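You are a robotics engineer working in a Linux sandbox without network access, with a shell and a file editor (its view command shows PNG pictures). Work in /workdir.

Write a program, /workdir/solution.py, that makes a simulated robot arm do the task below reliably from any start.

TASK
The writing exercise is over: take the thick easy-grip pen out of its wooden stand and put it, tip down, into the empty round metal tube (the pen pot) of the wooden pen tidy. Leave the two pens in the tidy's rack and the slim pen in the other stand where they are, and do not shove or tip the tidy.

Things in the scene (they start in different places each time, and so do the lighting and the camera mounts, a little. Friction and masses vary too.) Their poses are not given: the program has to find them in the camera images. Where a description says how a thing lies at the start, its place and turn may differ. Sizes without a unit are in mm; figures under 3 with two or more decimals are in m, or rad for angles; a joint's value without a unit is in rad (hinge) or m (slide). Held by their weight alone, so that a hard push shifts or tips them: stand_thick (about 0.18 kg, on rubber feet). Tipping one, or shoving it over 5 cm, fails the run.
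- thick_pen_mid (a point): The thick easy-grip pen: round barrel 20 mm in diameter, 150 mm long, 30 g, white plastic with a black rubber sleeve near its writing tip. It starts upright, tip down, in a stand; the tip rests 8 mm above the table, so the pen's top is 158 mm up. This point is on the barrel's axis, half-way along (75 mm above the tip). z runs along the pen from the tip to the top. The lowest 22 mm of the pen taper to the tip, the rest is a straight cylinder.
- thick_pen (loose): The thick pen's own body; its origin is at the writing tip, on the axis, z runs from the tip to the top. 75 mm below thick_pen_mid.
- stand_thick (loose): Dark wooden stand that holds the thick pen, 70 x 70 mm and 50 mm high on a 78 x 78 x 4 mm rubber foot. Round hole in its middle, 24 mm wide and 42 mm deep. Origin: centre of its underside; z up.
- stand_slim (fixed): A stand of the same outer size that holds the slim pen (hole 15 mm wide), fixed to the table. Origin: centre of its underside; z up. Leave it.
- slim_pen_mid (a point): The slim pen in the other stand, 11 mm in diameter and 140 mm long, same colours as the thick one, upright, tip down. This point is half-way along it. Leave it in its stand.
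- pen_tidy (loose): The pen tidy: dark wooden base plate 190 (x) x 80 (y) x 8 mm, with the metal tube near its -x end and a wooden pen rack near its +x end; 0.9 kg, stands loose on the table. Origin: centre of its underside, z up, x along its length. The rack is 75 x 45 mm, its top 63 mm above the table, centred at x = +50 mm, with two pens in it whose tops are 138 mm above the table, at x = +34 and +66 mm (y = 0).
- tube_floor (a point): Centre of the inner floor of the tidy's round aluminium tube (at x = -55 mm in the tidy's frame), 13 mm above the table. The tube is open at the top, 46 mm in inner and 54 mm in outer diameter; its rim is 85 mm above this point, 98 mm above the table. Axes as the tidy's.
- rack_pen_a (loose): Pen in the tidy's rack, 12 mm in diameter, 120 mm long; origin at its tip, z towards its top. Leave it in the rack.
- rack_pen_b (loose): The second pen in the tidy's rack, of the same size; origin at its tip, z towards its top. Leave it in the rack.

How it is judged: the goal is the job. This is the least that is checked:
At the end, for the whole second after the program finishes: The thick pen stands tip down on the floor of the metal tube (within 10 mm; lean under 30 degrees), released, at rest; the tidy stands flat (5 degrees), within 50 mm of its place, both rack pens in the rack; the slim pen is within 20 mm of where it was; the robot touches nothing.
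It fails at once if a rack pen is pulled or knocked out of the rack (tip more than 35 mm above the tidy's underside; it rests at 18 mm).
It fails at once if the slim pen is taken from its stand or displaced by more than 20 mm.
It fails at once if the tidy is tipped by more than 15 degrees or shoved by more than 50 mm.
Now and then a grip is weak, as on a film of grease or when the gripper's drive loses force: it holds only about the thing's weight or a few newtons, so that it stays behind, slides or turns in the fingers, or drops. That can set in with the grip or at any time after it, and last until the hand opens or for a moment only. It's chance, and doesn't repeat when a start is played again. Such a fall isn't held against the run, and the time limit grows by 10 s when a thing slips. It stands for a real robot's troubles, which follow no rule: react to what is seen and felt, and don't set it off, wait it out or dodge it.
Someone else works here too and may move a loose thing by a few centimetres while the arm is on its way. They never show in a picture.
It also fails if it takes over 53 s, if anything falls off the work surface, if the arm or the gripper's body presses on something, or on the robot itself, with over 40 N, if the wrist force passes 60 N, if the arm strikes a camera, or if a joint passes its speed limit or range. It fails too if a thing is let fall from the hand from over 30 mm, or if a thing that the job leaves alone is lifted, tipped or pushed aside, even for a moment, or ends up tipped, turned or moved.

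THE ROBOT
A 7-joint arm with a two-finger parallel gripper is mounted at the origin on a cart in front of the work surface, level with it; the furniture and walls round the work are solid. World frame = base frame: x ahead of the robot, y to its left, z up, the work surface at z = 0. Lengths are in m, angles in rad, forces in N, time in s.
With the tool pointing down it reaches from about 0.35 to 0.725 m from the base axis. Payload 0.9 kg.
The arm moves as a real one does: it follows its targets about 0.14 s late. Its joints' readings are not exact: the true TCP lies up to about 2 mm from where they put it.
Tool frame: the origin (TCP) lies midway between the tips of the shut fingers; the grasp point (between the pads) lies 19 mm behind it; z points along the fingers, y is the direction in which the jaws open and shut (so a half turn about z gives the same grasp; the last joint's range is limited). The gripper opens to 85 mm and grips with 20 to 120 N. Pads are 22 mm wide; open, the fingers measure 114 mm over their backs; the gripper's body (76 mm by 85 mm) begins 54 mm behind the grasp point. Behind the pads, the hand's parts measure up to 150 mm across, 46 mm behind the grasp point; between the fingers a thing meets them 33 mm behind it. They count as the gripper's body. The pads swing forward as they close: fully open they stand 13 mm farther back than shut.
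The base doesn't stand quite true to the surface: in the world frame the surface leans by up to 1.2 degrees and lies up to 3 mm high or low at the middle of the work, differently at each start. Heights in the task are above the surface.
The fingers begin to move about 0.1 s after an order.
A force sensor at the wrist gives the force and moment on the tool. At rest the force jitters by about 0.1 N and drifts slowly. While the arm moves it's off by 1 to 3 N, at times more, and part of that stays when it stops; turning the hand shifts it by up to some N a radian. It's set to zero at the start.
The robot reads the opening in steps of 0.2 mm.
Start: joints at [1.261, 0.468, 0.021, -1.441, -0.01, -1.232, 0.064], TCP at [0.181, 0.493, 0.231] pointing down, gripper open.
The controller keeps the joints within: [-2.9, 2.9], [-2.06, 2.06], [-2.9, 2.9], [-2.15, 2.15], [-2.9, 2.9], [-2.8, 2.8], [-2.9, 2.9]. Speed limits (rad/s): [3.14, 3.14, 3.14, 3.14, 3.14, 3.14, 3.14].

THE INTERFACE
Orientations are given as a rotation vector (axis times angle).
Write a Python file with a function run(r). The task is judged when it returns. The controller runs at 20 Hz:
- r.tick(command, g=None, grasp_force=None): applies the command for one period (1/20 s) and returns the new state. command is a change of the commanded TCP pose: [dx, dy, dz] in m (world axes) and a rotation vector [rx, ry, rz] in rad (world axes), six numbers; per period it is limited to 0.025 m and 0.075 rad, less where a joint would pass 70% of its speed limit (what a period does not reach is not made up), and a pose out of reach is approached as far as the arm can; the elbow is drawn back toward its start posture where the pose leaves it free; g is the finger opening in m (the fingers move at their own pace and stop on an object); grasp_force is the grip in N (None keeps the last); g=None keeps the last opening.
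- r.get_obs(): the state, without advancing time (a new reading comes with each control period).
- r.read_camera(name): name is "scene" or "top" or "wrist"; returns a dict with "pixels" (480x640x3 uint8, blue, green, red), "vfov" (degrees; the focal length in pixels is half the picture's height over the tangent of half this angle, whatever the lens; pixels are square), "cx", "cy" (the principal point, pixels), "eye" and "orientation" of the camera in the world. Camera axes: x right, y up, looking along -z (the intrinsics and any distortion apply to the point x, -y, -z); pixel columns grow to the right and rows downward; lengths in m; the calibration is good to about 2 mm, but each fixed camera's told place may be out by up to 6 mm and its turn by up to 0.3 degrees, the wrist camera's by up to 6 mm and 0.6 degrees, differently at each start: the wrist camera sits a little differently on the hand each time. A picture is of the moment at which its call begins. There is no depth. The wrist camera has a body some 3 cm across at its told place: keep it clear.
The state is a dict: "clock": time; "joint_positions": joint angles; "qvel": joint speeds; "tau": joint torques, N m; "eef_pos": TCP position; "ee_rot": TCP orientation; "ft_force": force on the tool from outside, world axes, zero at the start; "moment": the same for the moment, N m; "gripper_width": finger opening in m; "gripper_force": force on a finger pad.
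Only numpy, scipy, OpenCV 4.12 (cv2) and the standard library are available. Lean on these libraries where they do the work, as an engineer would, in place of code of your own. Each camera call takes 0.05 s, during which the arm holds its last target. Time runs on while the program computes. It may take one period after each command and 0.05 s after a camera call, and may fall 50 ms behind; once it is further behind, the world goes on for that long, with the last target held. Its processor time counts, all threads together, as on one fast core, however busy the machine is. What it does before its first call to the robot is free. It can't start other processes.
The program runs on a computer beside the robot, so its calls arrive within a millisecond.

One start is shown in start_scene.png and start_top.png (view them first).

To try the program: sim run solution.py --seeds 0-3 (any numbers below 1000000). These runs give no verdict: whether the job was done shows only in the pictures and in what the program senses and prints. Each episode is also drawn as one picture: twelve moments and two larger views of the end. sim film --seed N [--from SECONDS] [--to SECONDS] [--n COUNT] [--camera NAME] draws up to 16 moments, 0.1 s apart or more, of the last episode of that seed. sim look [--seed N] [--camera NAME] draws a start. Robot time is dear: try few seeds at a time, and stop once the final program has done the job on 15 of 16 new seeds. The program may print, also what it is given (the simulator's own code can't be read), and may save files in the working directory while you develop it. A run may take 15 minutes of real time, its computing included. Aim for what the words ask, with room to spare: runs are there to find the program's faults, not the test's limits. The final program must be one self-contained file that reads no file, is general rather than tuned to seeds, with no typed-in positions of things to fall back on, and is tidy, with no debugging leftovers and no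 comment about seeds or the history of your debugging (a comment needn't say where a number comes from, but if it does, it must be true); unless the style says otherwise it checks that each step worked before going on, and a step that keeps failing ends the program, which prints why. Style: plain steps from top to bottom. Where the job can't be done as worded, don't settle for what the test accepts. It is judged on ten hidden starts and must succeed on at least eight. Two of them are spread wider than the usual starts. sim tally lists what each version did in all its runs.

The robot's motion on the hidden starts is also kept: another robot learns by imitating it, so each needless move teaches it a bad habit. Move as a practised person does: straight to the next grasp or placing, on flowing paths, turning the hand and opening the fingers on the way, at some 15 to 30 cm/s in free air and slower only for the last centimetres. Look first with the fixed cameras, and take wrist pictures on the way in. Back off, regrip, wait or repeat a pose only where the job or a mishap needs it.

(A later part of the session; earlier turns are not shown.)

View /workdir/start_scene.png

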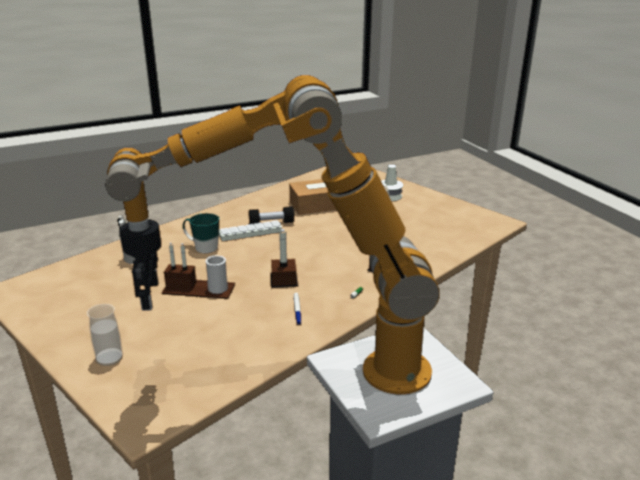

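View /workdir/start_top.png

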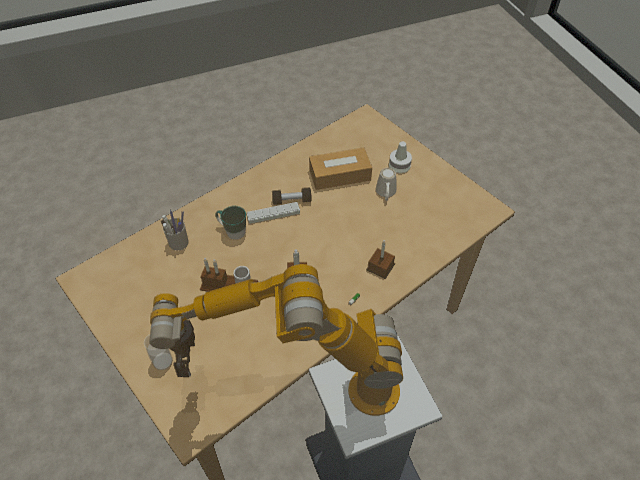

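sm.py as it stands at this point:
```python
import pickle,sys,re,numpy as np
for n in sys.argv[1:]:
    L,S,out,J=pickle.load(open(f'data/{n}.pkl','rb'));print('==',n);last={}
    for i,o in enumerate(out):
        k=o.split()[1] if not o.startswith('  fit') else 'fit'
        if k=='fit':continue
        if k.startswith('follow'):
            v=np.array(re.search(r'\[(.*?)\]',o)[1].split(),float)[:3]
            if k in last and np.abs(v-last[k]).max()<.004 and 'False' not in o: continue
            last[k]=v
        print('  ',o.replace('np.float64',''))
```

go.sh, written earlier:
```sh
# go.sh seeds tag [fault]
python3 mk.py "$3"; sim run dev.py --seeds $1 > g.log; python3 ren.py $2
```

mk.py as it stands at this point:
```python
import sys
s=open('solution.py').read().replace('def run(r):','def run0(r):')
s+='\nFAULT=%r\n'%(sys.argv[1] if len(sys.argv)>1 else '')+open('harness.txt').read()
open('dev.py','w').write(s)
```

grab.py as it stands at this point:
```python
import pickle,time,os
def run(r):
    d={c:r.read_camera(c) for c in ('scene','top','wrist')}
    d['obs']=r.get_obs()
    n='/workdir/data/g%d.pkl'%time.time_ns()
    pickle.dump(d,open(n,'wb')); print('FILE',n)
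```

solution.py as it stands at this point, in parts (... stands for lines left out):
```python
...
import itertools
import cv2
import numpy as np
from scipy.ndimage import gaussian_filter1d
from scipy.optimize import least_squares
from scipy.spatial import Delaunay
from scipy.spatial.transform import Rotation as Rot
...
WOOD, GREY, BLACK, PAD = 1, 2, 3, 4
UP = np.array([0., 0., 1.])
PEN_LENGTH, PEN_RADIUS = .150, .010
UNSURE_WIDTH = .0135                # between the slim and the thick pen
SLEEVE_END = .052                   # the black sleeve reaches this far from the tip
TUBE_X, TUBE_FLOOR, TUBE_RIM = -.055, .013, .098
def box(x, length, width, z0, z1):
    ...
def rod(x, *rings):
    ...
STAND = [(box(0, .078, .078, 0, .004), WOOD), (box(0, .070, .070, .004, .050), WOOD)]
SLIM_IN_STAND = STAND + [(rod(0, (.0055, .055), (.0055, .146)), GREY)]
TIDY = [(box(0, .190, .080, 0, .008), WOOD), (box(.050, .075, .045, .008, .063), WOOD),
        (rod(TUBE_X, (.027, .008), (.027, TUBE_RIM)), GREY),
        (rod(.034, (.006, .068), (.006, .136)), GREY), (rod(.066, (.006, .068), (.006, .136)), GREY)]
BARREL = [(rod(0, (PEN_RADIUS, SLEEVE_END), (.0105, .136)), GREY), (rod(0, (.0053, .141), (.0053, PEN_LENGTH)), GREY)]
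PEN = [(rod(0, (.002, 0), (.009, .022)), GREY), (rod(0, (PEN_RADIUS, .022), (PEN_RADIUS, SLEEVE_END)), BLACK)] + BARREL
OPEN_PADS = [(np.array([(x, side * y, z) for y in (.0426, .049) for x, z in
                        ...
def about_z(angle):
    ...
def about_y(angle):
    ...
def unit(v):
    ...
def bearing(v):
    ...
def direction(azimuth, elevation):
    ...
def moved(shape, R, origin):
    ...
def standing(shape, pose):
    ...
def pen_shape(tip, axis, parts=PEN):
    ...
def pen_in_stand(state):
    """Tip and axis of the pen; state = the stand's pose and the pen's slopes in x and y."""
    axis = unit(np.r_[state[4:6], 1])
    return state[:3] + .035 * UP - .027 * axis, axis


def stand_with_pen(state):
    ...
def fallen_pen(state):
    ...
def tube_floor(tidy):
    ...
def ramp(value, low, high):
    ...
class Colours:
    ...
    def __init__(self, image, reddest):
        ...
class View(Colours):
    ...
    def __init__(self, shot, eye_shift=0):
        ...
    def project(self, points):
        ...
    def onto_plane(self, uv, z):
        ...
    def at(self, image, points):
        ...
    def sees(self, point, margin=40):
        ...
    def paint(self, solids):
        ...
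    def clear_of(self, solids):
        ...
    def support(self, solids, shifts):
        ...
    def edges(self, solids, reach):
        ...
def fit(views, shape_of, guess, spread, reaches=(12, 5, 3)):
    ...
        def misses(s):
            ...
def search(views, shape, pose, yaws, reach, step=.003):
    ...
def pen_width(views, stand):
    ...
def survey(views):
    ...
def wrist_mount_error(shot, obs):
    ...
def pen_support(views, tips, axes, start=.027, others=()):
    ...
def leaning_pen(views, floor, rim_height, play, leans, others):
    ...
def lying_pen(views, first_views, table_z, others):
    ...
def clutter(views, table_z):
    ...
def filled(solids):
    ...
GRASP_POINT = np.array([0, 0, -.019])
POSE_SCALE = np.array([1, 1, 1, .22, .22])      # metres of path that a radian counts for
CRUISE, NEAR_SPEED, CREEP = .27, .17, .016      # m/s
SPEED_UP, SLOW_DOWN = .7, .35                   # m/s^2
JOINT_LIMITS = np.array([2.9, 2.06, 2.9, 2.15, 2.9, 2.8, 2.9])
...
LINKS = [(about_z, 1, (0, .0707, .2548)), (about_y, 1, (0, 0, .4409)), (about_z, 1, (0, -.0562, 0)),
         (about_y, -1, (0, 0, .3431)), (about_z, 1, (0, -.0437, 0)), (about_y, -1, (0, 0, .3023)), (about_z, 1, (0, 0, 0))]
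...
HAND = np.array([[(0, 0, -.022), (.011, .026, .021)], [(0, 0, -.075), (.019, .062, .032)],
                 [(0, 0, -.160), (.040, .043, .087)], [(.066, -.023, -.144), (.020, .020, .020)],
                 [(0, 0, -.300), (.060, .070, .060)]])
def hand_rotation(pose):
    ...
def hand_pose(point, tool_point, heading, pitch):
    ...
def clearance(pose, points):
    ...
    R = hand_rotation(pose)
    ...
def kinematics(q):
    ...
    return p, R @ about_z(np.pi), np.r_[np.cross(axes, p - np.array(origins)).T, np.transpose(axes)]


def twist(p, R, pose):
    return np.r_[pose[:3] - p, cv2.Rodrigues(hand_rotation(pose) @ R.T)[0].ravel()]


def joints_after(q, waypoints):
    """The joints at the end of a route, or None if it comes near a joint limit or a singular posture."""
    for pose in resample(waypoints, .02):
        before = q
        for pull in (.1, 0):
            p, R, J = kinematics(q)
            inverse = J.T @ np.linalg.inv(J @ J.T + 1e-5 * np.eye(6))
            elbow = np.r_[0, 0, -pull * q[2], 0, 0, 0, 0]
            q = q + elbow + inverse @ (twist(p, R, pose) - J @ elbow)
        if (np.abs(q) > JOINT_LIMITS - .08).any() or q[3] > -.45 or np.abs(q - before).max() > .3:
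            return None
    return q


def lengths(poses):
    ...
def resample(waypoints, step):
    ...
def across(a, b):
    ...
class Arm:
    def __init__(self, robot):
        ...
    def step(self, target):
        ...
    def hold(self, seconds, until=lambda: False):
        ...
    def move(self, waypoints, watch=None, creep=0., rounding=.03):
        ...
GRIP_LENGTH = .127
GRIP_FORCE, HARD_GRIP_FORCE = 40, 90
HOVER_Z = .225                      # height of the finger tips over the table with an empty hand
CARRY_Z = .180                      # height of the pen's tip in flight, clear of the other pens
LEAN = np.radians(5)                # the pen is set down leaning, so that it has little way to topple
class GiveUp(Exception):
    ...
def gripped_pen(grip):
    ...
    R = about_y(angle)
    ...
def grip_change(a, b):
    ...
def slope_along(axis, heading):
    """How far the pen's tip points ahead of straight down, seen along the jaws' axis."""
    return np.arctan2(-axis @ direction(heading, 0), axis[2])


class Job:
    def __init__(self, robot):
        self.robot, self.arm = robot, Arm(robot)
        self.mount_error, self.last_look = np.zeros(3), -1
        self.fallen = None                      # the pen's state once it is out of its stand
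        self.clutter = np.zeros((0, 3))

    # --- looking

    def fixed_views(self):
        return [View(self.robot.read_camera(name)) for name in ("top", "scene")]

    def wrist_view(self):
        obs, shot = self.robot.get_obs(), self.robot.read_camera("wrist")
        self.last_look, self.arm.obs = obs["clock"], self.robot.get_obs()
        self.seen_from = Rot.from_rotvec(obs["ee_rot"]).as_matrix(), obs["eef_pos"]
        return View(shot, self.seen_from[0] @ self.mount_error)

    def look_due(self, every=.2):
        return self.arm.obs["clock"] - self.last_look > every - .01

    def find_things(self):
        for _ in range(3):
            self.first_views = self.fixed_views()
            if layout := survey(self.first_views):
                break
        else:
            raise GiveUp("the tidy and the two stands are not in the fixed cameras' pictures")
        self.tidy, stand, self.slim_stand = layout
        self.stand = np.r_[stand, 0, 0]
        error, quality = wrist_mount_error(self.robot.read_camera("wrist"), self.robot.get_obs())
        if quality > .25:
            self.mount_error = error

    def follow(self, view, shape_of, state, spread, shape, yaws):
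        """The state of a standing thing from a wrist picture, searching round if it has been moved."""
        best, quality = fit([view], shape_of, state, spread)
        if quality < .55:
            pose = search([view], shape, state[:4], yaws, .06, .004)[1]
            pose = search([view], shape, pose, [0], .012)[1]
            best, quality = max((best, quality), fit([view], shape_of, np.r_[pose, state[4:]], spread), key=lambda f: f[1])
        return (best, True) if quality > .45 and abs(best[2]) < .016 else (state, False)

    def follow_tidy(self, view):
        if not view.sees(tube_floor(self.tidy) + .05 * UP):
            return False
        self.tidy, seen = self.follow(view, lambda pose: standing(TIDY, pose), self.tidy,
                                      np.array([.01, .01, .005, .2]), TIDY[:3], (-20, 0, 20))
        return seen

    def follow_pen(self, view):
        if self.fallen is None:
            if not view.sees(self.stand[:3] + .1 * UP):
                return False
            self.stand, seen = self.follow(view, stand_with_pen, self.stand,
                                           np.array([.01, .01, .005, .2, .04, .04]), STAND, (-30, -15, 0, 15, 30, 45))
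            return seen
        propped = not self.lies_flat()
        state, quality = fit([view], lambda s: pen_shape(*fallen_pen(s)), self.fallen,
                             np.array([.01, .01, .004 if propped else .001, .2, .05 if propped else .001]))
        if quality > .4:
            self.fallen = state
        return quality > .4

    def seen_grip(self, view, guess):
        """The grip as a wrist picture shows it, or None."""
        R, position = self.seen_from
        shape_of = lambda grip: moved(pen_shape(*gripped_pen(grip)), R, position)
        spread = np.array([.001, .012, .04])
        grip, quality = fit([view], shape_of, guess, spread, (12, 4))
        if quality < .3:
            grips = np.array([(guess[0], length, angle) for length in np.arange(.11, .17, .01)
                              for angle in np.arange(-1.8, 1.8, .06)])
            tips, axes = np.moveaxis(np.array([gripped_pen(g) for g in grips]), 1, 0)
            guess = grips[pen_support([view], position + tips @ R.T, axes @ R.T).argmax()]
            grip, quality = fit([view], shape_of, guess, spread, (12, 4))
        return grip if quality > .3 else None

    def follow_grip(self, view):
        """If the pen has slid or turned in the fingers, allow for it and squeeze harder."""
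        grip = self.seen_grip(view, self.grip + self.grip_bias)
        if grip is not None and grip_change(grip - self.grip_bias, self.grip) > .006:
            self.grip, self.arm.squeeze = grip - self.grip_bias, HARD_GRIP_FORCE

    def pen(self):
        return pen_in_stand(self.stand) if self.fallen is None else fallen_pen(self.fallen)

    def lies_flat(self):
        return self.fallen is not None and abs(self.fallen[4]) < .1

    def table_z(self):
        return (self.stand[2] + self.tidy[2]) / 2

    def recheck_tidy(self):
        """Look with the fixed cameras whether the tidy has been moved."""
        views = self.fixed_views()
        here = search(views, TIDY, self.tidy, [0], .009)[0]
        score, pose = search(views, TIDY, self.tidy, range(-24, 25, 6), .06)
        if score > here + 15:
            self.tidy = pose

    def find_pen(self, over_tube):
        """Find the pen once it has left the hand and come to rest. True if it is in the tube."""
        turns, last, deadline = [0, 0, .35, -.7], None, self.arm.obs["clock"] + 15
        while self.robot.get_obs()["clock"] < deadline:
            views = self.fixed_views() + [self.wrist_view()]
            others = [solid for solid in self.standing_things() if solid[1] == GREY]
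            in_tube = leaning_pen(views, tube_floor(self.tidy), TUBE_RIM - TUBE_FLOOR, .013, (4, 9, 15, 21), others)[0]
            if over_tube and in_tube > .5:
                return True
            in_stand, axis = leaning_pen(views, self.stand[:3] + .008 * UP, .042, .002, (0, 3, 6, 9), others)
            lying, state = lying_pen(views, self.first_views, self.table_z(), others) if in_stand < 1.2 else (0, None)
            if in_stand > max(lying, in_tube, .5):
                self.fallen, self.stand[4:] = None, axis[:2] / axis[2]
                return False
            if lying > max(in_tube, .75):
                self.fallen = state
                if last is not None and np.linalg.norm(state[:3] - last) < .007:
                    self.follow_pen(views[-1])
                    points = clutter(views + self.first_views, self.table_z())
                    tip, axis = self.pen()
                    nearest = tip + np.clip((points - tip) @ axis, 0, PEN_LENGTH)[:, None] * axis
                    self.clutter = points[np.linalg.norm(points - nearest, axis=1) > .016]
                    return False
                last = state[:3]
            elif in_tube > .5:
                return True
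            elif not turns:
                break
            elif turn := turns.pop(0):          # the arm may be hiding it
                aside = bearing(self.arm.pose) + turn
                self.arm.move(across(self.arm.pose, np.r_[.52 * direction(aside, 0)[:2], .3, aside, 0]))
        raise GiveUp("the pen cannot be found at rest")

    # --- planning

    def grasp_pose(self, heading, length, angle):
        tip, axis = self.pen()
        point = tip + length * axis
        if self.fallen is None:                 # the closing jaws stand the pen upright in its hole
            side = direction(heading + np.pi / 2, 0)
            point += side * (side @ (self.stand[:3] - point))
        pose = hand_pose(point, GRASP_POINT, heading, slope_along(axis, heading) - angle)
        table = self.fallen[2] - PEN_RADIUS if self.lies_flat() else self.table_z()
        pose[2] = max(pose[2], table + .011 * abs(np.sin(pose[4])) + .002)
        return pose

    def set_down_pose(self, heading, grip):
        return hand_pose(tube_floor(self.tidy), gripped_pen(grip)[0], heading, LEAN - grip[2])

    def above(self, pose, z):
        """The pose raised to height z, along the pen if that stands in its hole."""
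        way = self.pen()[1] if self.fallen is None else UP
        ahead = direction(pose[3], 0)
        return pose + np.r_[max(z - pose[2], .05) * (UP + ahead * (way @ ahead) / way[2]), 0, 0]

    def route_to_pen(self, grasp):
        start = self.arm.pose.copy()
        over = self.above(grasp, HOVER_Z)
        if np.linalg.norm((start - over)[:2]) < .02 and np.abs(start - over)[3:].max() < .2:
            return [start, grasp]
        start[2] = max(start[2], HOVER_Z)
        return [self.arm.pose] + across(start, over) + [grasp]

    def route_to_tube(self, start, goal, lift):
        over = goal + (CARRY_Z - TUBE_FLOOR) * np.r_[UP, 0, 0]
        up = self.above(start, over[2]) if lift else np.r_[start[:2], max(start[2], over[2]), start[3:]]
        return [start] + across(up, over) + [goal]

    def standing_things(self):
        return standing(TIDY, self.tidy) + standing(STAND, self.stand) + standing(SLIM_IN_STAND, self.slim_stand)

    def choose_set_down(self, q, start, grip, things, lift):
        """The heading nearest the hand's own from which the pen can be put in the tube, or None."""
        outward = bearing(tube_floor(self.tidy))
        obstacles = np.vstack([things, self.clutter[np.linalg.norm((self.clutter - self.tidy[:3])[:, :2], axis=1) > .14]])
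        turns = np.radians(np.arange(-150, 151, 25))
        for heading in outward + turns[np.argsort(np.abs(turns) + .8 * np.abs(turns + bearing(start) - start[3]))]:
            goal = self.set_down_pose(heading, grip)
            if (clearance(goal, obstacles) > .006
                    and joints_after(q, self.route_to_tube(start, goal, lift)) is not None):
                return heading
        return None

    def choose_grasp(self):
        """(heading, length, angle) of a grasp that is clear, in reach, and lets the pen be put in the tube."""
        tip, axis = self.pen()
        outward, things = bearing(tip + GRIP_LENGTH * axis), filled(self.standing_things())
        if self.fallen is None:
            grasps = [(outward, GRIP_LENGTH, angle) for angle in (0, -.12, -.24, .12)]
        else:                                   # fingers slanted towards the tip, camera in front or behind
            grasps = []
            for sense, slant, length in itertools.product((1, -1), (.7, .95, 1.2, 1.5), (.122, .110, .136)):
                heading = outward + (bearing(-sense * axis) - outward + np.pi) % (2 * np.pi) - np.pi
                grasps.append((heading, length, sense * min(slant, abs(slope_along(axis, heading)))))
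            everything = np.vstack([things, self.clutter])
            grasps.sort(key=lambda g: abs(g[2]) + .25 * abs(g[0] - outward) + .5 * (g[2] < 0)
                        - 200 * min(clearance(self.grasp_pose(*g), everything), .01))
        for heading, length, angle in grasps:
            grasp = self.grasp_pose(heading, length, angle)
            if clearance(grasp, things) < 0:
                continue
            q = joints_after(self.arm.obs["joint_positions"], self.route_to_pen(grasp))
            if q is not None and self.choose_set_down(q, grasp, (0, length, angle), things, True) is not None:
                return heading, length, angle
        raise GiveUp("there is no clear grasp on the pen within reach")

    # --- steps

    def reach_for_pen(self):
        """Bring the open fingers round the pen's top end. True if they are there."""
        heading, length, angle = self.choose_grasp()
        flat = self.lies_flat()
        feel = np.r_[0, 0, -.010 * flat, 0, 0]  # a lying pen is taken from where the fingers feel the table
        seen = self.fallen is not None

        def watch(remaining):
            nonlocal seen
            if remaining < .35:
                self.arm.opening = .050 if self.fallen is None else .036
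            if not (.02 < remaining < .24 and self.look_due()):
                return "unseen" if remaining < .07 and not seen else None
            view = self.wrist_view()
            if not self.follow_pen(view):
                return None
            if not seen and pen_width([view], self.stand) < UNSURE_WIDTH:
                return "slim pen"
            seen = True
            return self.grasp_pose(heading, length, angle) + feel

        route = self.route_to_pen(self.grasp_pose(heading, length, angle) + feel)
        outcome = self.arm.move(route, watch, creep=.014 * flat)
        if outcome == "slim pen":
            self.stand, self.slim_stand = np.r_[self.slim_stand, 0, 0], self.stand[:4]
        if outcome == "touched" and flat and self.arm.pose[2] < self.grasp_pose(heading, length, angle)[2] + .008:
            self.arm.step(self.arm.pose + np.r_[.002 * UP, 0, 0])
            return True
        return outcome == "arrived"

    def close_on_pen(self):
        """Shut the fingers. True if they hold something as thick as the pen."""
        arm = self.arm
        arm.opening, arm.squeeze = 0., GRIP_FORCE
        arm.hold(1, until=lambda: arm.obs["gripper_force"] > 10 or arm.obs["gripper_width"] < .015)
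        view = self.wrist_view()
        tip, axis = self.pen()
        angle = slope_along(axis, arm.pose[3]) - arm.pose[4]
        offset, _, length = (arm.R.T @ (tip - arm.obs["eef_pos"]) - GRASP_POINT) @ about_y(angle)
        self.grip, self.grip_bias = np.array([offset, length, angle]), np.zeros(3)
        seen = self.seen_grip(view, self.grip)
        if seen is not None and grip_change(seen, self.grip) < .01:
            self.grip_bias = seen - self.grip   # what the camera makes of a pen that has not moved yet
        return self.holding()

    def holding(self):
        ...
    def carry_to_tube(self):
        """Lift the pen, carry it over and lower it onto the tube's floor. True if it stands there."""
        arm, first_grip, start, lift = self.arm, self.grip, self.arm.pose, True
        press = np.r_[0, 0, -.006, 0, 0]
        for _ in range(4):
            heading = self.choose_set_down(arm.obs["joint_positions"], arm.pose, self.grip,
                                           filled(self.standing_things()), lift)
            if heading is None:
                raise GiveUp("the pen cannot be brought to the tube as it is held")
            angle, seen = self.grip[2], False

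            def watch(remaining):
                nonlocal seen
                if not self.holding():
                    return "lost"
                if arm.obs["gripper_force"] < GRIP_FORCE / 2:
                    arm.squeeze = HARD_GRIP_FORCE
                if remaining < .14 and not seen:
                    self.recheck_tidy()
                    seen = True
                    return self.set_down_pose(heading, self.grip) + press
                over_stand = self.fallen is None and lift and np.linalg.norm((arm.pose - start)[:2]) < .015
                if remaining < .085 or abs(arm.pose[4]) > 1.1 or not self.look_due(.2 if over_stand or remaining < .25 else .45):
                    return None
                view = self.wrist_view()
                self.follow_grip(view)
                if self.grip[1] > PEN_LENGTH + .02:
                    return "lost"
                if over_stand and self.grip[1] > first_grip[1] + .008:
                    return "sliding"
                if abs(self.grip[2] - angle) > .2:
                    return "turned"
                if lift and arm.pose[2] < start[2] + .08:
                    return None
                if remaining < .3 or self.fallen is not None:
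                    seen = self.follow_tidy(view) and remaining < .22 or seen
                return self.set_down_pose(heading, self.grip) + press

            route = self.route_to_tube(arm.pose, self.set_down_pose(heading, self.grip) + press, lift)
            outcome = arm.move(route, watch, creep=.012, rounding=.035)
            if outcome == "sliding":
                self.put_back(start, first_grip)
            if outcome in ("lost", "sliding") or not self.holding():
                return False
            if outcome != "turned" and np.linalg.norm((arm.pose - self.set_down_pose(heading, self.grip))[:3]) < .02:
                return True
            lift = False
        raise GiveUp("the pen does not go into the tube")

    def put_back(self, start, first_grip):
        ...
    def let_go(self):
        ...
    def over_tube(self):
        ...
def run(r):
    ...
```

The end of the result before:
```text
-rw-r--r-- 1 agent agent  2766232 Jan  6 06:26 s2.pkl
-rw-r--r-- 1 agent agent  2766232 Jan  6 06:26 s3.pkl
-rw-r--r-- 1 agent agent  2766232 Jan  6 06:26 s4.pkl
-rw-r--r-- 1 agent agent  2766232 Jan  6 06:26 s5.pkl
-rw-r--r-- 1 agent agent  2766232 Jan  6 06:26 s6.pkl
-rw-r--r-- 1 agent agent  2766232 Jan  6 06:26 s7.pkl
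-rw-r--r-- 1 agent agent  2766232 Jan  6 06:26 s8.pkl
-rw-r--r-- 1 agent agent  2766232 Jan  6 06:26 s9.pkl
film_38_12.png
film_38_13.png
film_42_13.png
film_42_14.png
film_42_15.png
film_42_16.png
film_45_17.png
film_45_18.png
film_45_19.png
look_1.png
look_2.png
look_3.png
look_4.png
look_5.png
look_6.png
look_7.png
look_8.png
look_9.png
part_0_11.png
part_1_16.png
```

```bash
cd /workdir; python3 - <<'E'
s=open('solution.py').read()
def rep(a,b):
    global s
    assert a in s,a
    s=s.replace(a,b)
def between(a,b,new):
    global s
    i=s.index(a);j=s.index(b,i) if b else len(s);s=s[:i]+new+s[j:]
rep("state[:3] + .035 * UP - .027 * axis","state[:3] + .044 * UP - .036 * axis / axis[2]")
rep(".042, .002, (0, 3, 6, 9)",".042, .002, (0, 5, 10, 14, 18)")
rep("np.array([.01, .01, .004 if propped else .001, .2, .05 if propped else .001]))","np.array([.01, .01, .003 if propped else 1e-5, .2, .05 if propped else 1e-4]))")
rep("""        table = self.fallen[2] - PEN_RADIUS if self.lies_flat() else self.table_z()
        pose[2] = max(pose[2], table + .011""","""        pose[2] = max(pose[2], self.table_z() + .011""")
rep("point += side * (side @ (self.stand[:3] - point))","point += side * np.clip(side @ (self.stand[:3] - point), -.004, .004)")
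between("    def set_down_pose","    def standing_things",'''    def set_down_pose(self, heading, grip):
        """The pen's tip on the tube's floor, or just above it if the fingers would otherwise meet the rim."""
        tip = tube_floor(self.tidy) + max(0, .118 - grip[1]) * UP
        return hand_pose(tip, gripped_pen(grip)[0], heading, LEAN - grip[2])

    def way_up(self, pose, z):
        """Waypoints from a grasp up to height z, setting out along the pen if that stands in its hole."""
        way = self.pen()[1] if self.fallen is None else UP
        ahead = direction(pose[3], 0)
        clear = pose + np.r_[.06 * (UP + ahead * (way @ ahead) / way[2]), 0, 0]
        return [pose, clear, np.r_[clear[:2], max(z, clear[2]), clear[3:]]]

    def route_to_pen(self, grasp):
        start, down = self.arm.pose, self.way_up(grasp, HOVER_Z)[::-1]
        if np.linalg.norm((start - down[0])[:2]) < .02 and np.abs(start - grasp)[3:].max() < .2:
            return [start] + down[1:]
        return [start] + across(np.r_[start[:2], max(start[2], HOVER_Z), start[3:]], down[0]) + down

    def route_to_tube(self, start, goal, lift):
        over = goal + np.r_[(CARRY_Z - TUBE_FLOOR) * UP, 0, 0]
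        up = self.way_up(start, over[2]) if lift else [start, np.r_[start[:2], max(start[2], over[2]), start[3:]]]
        return up + across(up[-1], over) + [goal]

''')
between("    def choose_grasp","    # --- steps",'''    def choose_grasp(self):
        """(heading, length, angle) of a grasp that is clear, in reach, and lets the pen be put in the tube."""
        tip, axis = self.pen()
        outward, things = bearing(tip + GRIP_LENGTH * axis), filled(self.standing_things())
        obstacles = things if self.fallen is None else np.vstack([things, self.clutter])
        headings = [outward + (bearing(way) - outward + np.pi) % (2 * np.pi) - np.pi for way in (-axis, axis)]
        if self.fallen is None:                 # from above, the jaws square to any lean
            heading = outward if axis[2] > np.cos(.1) else min(headings, key=lambda h: abs(h - outward))
            upright = np.clip(slope_along(axis, heading), -.15, .15)
            grasps = [(heading, GRIP_LENGTH, upright + tilt) for tilt in (0, -.12, -.24, .12, -.36)]
        else:                                   # fingers slanted towards the tip, camera in front or behind
            grasps = [(heading, length, sense * min(slant, abs(slope_along(axis, heading))))
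                      for heading, sense in zip(headings, (1, -1))
                      for slant in (.7, .95, 1.2, 1.5) for length in (.122, .136, .110, .098)]
            grasps.sort(key=lambda g: abs(g[2]) + .25 * abs(g[0] - outward) + .5 * (g[2] < 0) + 20 * abs(g[1] - .122)
                        - 200 * min(clearance(self.grasp_pose(*g), obstacles), .01))
        for heading, length, angle in grasps:
            grasp = self.grasp_pose(heading, length, angle)
            if clearance(grasp, obstacles) < -.002:
                continue
            q = joints_after(self.arm.obs["joint_positions"], self.route_to_pen(grasp))
            if q is not None and self.choose_set_down(q, grasp, (0, length, angle), things, True) is not None:
                return heading, length, angle
        raise GiveUp("there is no clear grasp on the pen within reach")

''')
rep("def joints_after(q, waypoints):","def joints_after(q, waypoints, margin):")
rep('''if (np.abs(q) > JOINT_LIMITS - .08).any() or q[3] > -.45 or''','''if (np.abs(q) > JOINT_LIMITS - margin).any() or q[3] > -.3 - 2 * margin or''')
rep("self.route_to_tube(start, goal, lift)) is not None","self.route_to_tube(start, goal, lift), margin) is not None")
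rep("grip, things, lift):","grip, things, lift, margin):")
rep("self.route_to_pen(grasp))\n","self.route_to_pen(grasp), .1)\n")
rep("things, True) is not None","things, True, .1) is not None")
rep("filled(self.standing_things()), lift)","filled(self.standing_things()), lift, .01)")
rep("""            self.arm.step(self.arm.pose + np.r_[.002 * UP, 0, 0])
""","""            self.arm.step(self.arm.pose + np.r_[.003 * UP, 0, 0])      # the pads swing forward as they close
            self.arm.hold(.1)
""")
rep("feel = np.r_[0, 0, -.010 * flat, 0, 0]","feel = np.r_[0, 0, -.012 * flat, 0, 0]")
rep("creep=.014 * flat","creep=.019 * flat")
rep("""        arm.hold(1, until=lambda: arm.obs["gripper_force"] > 10 or arm.obs["gripper_width"] < .015)
""","""        unloaded = arm.obs["ft_force"][2]
        for _ in range(14):
            pressing = arm.obs["ft_force"][2] - unloaded > 8
            arm.step(arm.pose + np.r_[.001 * pressing * UP, 0, 0])
            if arm.obs["gripper_width"] < .022 and (arm.obs["gripper_force"] > 10 or not self.holding()):
                break
""")
open('solution.py','w').write(s)
h=open('harness.txt').read()
h=h.replace("s.S.append((n,c,o));return c","s.S.append((n,c,o));pickle.dump(('S',(n,c,o)),s.f);s.f.flush();return c")
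h=h.replace("s.L.append((np.array(c),o,g));return o","s.L.append((np.array(c),o,g));pickle.dump(('L',s.L[-1]),s.f);s.f.flush();return o")
h=h.replace("s.rng=None","s.n='/workdir/data/g%d_%d.pkl'%(time.time_ns(),__import__('os').getpid());s.f=open(s.n,'wb');print('FILE',s.n,flush=True)")
h=h.replace("def LOG(*a): out.append(('%.2f'%r.get_obs()['clock'],)+a)","""def put(o): pickle.dump(('O',' '.join(map(str,o))),R.f);R.f.flush()
    def LOG(*a):
        put(('%.2f'%r.get_obs()['clock'],)+a)
        if R.job: pickle.dump(('J',{k:v for k,v in vars(R.job).items() if isinstance(v,np.ndarray) and v.size<10}),R.f)""").replace("out.append(('  fit',v[0],round(v[1],2)))","put(('  fit',v[0],round(v[1],2)))")
i=h.index("        n='/workdir/data/g%d.pkl'");h=h[:i]+"        print('end %.2f'%t)\n"
open('harness.txt','w').write(h)
open('ren.py','w').write('''import re,os,sys,pickle
t=open('g.log').read()
for b in re.split(r'(?m)^(?=seed \\d+:)',t):
    m=re.search(r'FILE (\\S+)',b)
    if m:
        D=dict(L=[],S=[],O=[],J=[]);f=open(m[1],'rb')
        while 1:
            try:k,v=pickle.load(f);D[k].append(v)
            except Exception:break
        os.remove(m[1]);pickle.dump((D['L'],D['S'],D['O'],D['J'][-1] if D['J'] else {}),open('data/%s%s.pkl'%(sys.argv[1],re.match(r'seed (\\d+)',b)[1]),'wb'))
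t=re.sub(r' *FILE .*\\n','',t);t=re.sub(r'\\n  peaks \\(.*?\\): ',' ',t);t=re.sub(r'\\n  printed:|\\n    ',' ',t)
print(t)
''')
E
bash go.sh 16 e '0.9+u*0.8' | grep -v drawn;bash go.sh 19 e '0.25' | grep -v drawn;  bash go.sh 20-23 e '0.6+u*1.0' | grep -v drawn; python3 sm.py e16 e19 e{20..23} | grep -v leaning
```

```text
seed 16: ran (19.53 s, 1.33 s of it while the program computed) {'wrist_N': 17.12, 'joint_speed': 0.5}  The pen slipped. The pen is in the tube. end 17.33
1 run

seed 19: ran (16.51 s, 0.51 s of it while the program computed) {'wrist_N': 12.42, 'joint_speed': 0.25}  The pen slipped. The pen is in the tube. end 14.31
1 run

seed 20: ran (24.91 s, 3.91 s of it while the program computed) {'wrist_N': 20.45, 'joint_speed': 0.3}  The pen slipped. The pen is in the tube. end 22.71
seed 21: ran (24.55 s, 3.0 s of it while the program computed) {'wrist_N': 22.41, 'joint_speed': 0.48}  The pen slipped. The pen is in the tube. end 22.35
seed 22: ran (10.23 s, 0.78 s of it while the program computed) {'wrist_N': 2.15, 'joint_speed': 0.24}  The pen slipped. The pen is in the tube. end 8.03
seed 23: ran (9.96 s, 2.21 s of it while the program computed) {'wrist_N': 4.26, 'joint_speed': 0.3}  The pen slipped. Stopped: there is no clear grasp on the pen within reach end 7.76
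4 run

== e16
   0.32 find_things None [0.546 0.24  0.    4.677] [ 0.603 -0.072  0.     0.     0.     0.   ] [ 0.569 -0.296  0.     0.785] [3.258 0.882 2.804]
   0.32 choose_grasp ((-0.11950619000260547), 0.127, (0.0))
   2.82 follow_pen True [ 0.599 -0.068  0.003  0.073  0.015 -0.051]
   3.22 follow_pen True [ 0.596 -0.068 -0.001  0.069  0.001 -0.001]
   4.22 move arrived [ 0.594 -0.066  0.117 -0.12   0.015] [0.353 0.318 4.18 ]
   4.62 close_on_pen True [-0.     0.126  0.   ] [ 0.003 -0.007 -0.028] 0.019006000000000002 [ 0.104  0.06  -1.006]
   4.82 follow_grip None [-0.     0.126  0.   ]
   5.77 INJECT [0.583 0.003 0.281]
   6.22 move lost [0.561 0.15  0.281 0.252 0.059] [  5.394 -33.731   1.293]
   6.22 carry_to_tube False
   6.98 lying 2.523085594177246 [0.514 0.116 0.011 2.513 0.   ]
   7.47 lying 2.4940109252929688 [0.514 0.116 0.011 2.513 0.   ]
   7.47 follow_pen True [0.507 0.118 0.011 2.529 0.   ]
   7.53 find_pen False
   7.92 choose_grasp ((-0.613032819757886), 0.136, 1.2)
   9.12 follow_pen True [ 0.507  0.122  0.011  2.527 -0.   ]
   11.22 move touched [ 0.463  0.155  0.003 -0.613  0.371] [ 0.077 -0.015 -0.526]
   11.67 close_on_pen True [-0.013  0.136  1.2  ] [ 0.001 -0.003  0.03 ] 0.018343 [ 0.096  0.12  -0.13 ]
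   12.13 follow_grip None [-0.013  0.136  1.2  ]
   12.58 follow_tidy True [0.545 0.303 0.013]
   14.13 follow_tidy False [0.548 0.3   0.011]
   14.33 follow_tidy False [0.548 0.3   0.011]
   14.53 recheck_tidy None
   16.08 move touched [ 0.537  0.312  0.142 -0.815 -1.113] [-0.037  0.383 -0.605]
   16.08 carry_to_tube True
   17.18 move arrived [ 0.568  0.28   0.205 -0.815 -1.113] [-0.072  0.652 -3.048]
   17.33 find_pen True
== e19
   0.61 find_things None [0.415 0.398 0.    6.074] [ 0.505 -0.213  0.     1.047  0.     0.   ] [0.556 0.035 0.    1.309] [ 1.851  3.038 -0.355]
   0.61 choose_grasp ((-0.39944278215564183), 0.127, (0.0))
   3.56 follow_pen True [ 0.502 -0.231 -0.012  1.078 -0.037 -0.029]
   3.76 follow_pen True [ 0.501 -0.227 -0.009  1.085 -0.042 -0.059]
   4.36 follow_pen True [ 0.501 -0.22  -0.007  1.092 -0.032  0.001]
   4.96 move arrived [ 0.498 -0.219  0.111 -0.399  0.037] [0.222 0.727 2.708]
   5.36 close_on_pen True [0.    0.126 0.   ] [ 0.003 -0.01  -0.033] 0.019006000000000002 [-0.286  0.456 -1.141]
   5.56 follow_grip None [0.    0.126 0.   ]
   5.66 INJECT [ 0.496 -0.218  0.116]
   5.96 follow_grip None [0.001 0.142 0.031]
   5.96 move sliding [ 0.496 -0.218  0.204 -0.399  0.037] [ -1.565   0.897 -27.953]
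   6.26 put_back None
   6.26 carry_to_tube False
   6.76 find_pen False
   6.76 choose_grasp ((-0.4229807518794935), 0.127, (-0.07087125457241017))
   7.76 move arrived [ 0.498 -0.229  0.109 -0.423  0.076] [0.331 0.091 3.434]
   8.16 close_on_pen True [-0.     0.126 -0.071] [0. 0. 0.] 0.019006000000000002 [0.562 0.533 0.249]
   8.36 follow_grip None [ 0.002  0.116 -0.107]
   11.21 follow_tidy True [0.359 0.408 0.018]
   13.01 move touched [0.356 0.401 0.119 0.848 0.194] [-0.021  0.022 -0.532]
   13.01 carry_to_tube True
   14.16 move arrived [0.35  0.394 0.205 0.848 0.194] [ 0.177  0.356 -1.673]
   14.31 find_pen True
== e20
   0.47 find_things None [ 0.446 -0.319  0.     3.072] [0.52  0.316 0.    0.    0.    0.   ] [ 0.652 -0.111  0.     0.524] [-0.414 -0.447  1.721]
   0.47 choose_grasp ((0.5454253243290376), 0.127, (0.0))
   1.67 follow_pen False [0.52  0.316 0.    0.    0.    0.   ]
   1.87 follow_pen True [ 0.522  0.324 -0.006  0.254 -0.001 -0.006]
   3.07 move arrived [0.518 0.323 0.111 0.545 0.023] [-0.08   0.981  3.575]
   3.47 close_on_pen True [-0.     0.127  0.   ] [ 0.003 -0.006 -0.028] 0.019006000000000002 [ 0.167  0.604 -0.112]
   3.67 follow_grip None [-0.     0.127  0.   ]
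   4.87 INJECT [0.512 0.2   0.282]
   5.37 move lost [0.506 0.034 0.281 0.042 0.052] [ 1.521 38.099  0.703]
   5.37 carry_to_tube False
   6.31 lying 1.3213934898376465 [0.418 0.098 0.008 3.491 0.   ]
   6.84 lying 1.5922675976048273 [ 0.388  0.224  0.032  3.211 -0.349]
   7.35 lying 2.0753581523895264 [0.388 0.308 0.008 3.211 0.   ]
   7.86 lying 2.8975658416748047 [0.388 0.374 0.008 3.211 0.   ]
   8.31 lying 2.1874945163726807 [0.394 0.416 0.008 3.211 0.   ]
   8.80 lying 1.938197374343872 [0.388 0.452 0.008 3.211 0.   ]
   9.36 lying 1.9623119831085205 [0.394 0.464 0.008 3.211 0.   ]
   9.83 lying 1.983963966369629 [0.394 0.47  0.008 3.351 0.   ]
   9.83 follow_pen False [0.394 0.47  0.008 3.351 0.   ]
   9.90 find_pen False
   10.30 choose_grasp ((0.20943951023931984), 0.122, 0.95)
   12.20 follow_pen True [ 0.382  0.478  0.008  3.243 -0.   ]
   12.40 follow_pen False [ 0.382  0.478  0.008  3.243 -0.   ]
   13.00 follow_pen True [ 0.378  0.48   0.008  3.248 -0.   ]
   14.75 move arrived [ 0.341  0.477 -0.006  0.209  0.621] [0.151 0.357 1.926]
   15.05 close_on_pen True [-0.004  0.12   0.95 ] [0. 0. 0.] 0.018564 [ 2.089 -3.565  0.468]
   15.51 follow_grip None [-0.01   0.124  0.944]
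   15.96 follow_tidy False [ 0.501 -0.323  0.013]
   16.41 follow_grip None [-0.013  0.125  0.918]
   16.41 follow_tidy False [ 0.501 -0.323  0.013]
   16.86 follow_tidy False [ 0.501 -0.323  0.013]
   17.31 follow_tidy False [ 0.501 -0.323  0.013]
   17.76 follow_tidy False [ 0.501 -0.323  0.013]
   18.21 follow_tidy False [ 0.501 -0.323  0.013]
   18.66 follow_tidy False [ 0.501 -0.323  0.013]
   19.11 follow_tidy False [ 0.501 -0.323  0.013]
   19.56 follow_tidy False [ 0.501 -0.323  0.013]
   19.76 follow_tidy False [ 0.501 -0.323  0.013]
   19.96 follow_tidy False [ 0.501 -0.323  0.013]
   20.16 follow_tidy False [ 0.501 -0.323  0.013]
   20.31 recheck_tidy None
   20.41 follow_tidy False [ 0.501 -0.323  0.013]
   21.46 move touched [ 0.505 -0.311  0.133 -1.881 -0.831] [ 0.517  0.631 -0.819]
   21.46 carry_to_tube True
   22.56 move arrived [ 0.494 -0.346  0.205 -1.881 -0.831] [ 0.348  0.632 -2.444]
   22.71 find_pen True
== e21
   0.44 find_things None [ 0.462 -0.319  0.     1.745] [0.608 0.023 0.    1.047 0.    0.   ] [0.492 0.174 0.    0.785] [-1.891 -0.219  1.46 ]
   0.44 choose_grasp ((0.0370542860329616), 0.127, (0.0))
   2.76 follow_pen True [ 0.592  0.021 -0.002  1.029  0.024 -0.006]
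   3.31 follow_pen True [ 0.588  0.021 -0.003  1.028  0.022  0.03 ]
   4.11 move arrived [0.586 0.022 0.112 0.037 0.004] [0.538 1.178 4.435]
   4.51 close_on_pen True [-0.     0.126  0.   ] [ 0.004 -0.008 -0.026] 0.019006000000000002 [ 0.229  0.012 -0.874]
   4.71 follow_grip None [-0.     0.126  0.   ]
   5.66 INJECT [ 0.567 -0.041  0.281]
   6.11 move lost [ 0.522 -0.182  0.281 -0.333  0.048] [10.461 32.461  1.151]
   6.11 carry_to_tube False
   6.97 lying 2.2326035499572754 [0.508 0.002 0.008 1.955 0.   ]
   7.39 lying 2.288364887237549 [0.508 0.002 0.008 1.955 0.   ]
   7.39 follow_pen True [0.499 0.    0.008 1.955 0.   ]
   7.46 find_pen False
   7.93 choose_grasp ((-1.1869872512747435), 0.122, 1.2)
   9.23 follow_pen True [0.503 0.    0.008 1.957 0.   ]
   11.38 move touched [ 0.49   0.039  0.004 -1.187  0.371] [ 0.004 -0.062 -0.676]
   11.83 close_on_pen True [-0.015  0.122  1.2  ] [ 0.001 -0.002  0.023] 0.018343 [-0.972 -0.356 -0.744]
   12.28 follow_grip None [-0.015  0.122  1.2  ]
   12.72 follow_tidy False [ 0.472 -0.374  0.013]
   13.18 follow_tidy False [ 0.472 -0.374  0.013]
   13.62 follow_tidy False [ 0.472 -0.374  0.013]
   14.07 follow_tidy False [ 0.472 -0.374  0.013]
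   14.53 follow_tidy False [ 0.472 -0.374  0.013]
   14.88 follow_tidy False [ 0.472 -0.374  0.013]
   15.07 follow_tidy False [ 0.472 -0.374  0.013]
   15.32 recheck_tidy None
   16.73 move touched [ 0.477 -0.362  0.132 -1.979 -1.113] [ 0.374  0.456 -0.712]
   16.73 carry_to_tube True
   17.93 move arrived [ 0.459 -0.403  0.205 -1.979 -1.113] [ 0.35   0.485 -1.462]
   18.61 lying 0.3496349105129999 [0.382 0.572 0.032 3.351 0.349]
   19.15 lying 0.4264195808659357 [ 0.784 -0.028  0.032  2.793  0.349]
   19.70 lying 0.3387631425152582 [0.382 0.572 0.032 3.351 0.349]
   22.20 move arrived [ 0.485 -0.188  0.3   -0.37   0.   ] [ 0.318 -1.137  1.013]
   22.35 find_pen True
== e22
   0.47 find_things None [ 0.612 -0.194  0.     5.027] [0.57  0.086 0.    0.785 0.    0.   ] [0.508 0.291 0.    0.   ] [ 1.967 -0.986 -2.395]
   0.47 choose_grasp ((0.14981831950620816), 0.127, (0.0))
   2.42 follow_pen True [ 0.578  0.09  -0.003  0.542  0.021 -0.023]
   3.22 follow_pen True [ 0.574  0.089 -0.004  0.537 -0.011  0.003]
   3.87 move arrived [0.572 0.089 0.113 0.15  0.013] [0.301 0.542 2.988]
   4.27 close_on_pen True [-0.     0.126  0.   ] [ 0.002 -0.005 -0.02 ] 0.019006000000000002 [ 0.124 -0.034 -0.957]
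   4.47 follow_grip None [-0.     0.126  0.   ]
   5.57 follow_tidy True [ 0.601 -0.14   0.01 ]
   5.92 INJECT [ 0.585 -0.069  0.28 ]
   6.37 follow_tidy True [ 0.597 -0.138  0.012]
   6.42 move lost [ 0.589 -0.136  0.189 -0.234  0.087] [ 1.023  1.809 25.115]
   6.42 carry_to_tube False
   7.47 move arrived [ 0.584 -0.135  0.239 -0.234  0.087] [ 0.45   0.257 -1.891]
   7.88 lying 0.41360798478126526 [ 0.28  -0.328  0.008  5.166  0.   ]
   8.03 find_pen True
== e23
   0.48 find_things None [ 0.495 -0.007  0.     0.559] [0.622 0.285 0.    0.785 0.    0.   ] [ 0.521 -0.222  0.     1.047] [ 1.559 -0.702  4.511]
   0.48 choose_grasp ((0.4295328648037001), 0.127, (0.0))
   2.08 follow_pen True [ 0.615  0.29  -0.002  0.853  0.001  0.013]
   2.68 follow_pen True [ 0.611  0.29  -0.001  0.841 -0.005  0.027]
   3.48 move arrived [0.61  0.29  0.116 0.43  0.015] [0.122 0.618 3.373]
   3.88 close_on_pen True [-0.     0.127  0.   ] [ 0.003 -0.005 -0.02 ] 0.019006000000000002 [ 0.194  0.445 -0.434]
   4.08 follow_grip None [-0.     0.127  0.   ]
   4.68 INJECT [0.607 0.288 0.23 ]
   5.08 move lost [0.554 0.185 0.281 0.265 0.038] [16.553 32.14   0.725]
   5.08 carry_to_tube False
   5.97 lying 1.5486072301864624 [0.634 0.116 0.01  5.027 0.   ]
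   6.38 lying 2.1756246089935303 [0.736 0.128 0.01  4.887 0.   ]
   6.92 lying 2.113760232925415 [0.742 0.128 0.01  4.887 0.   ]
   6.92 follow_pen True [0.743 0.132 0.01  4.959 0.   ]
   7.01 find_pen False
```

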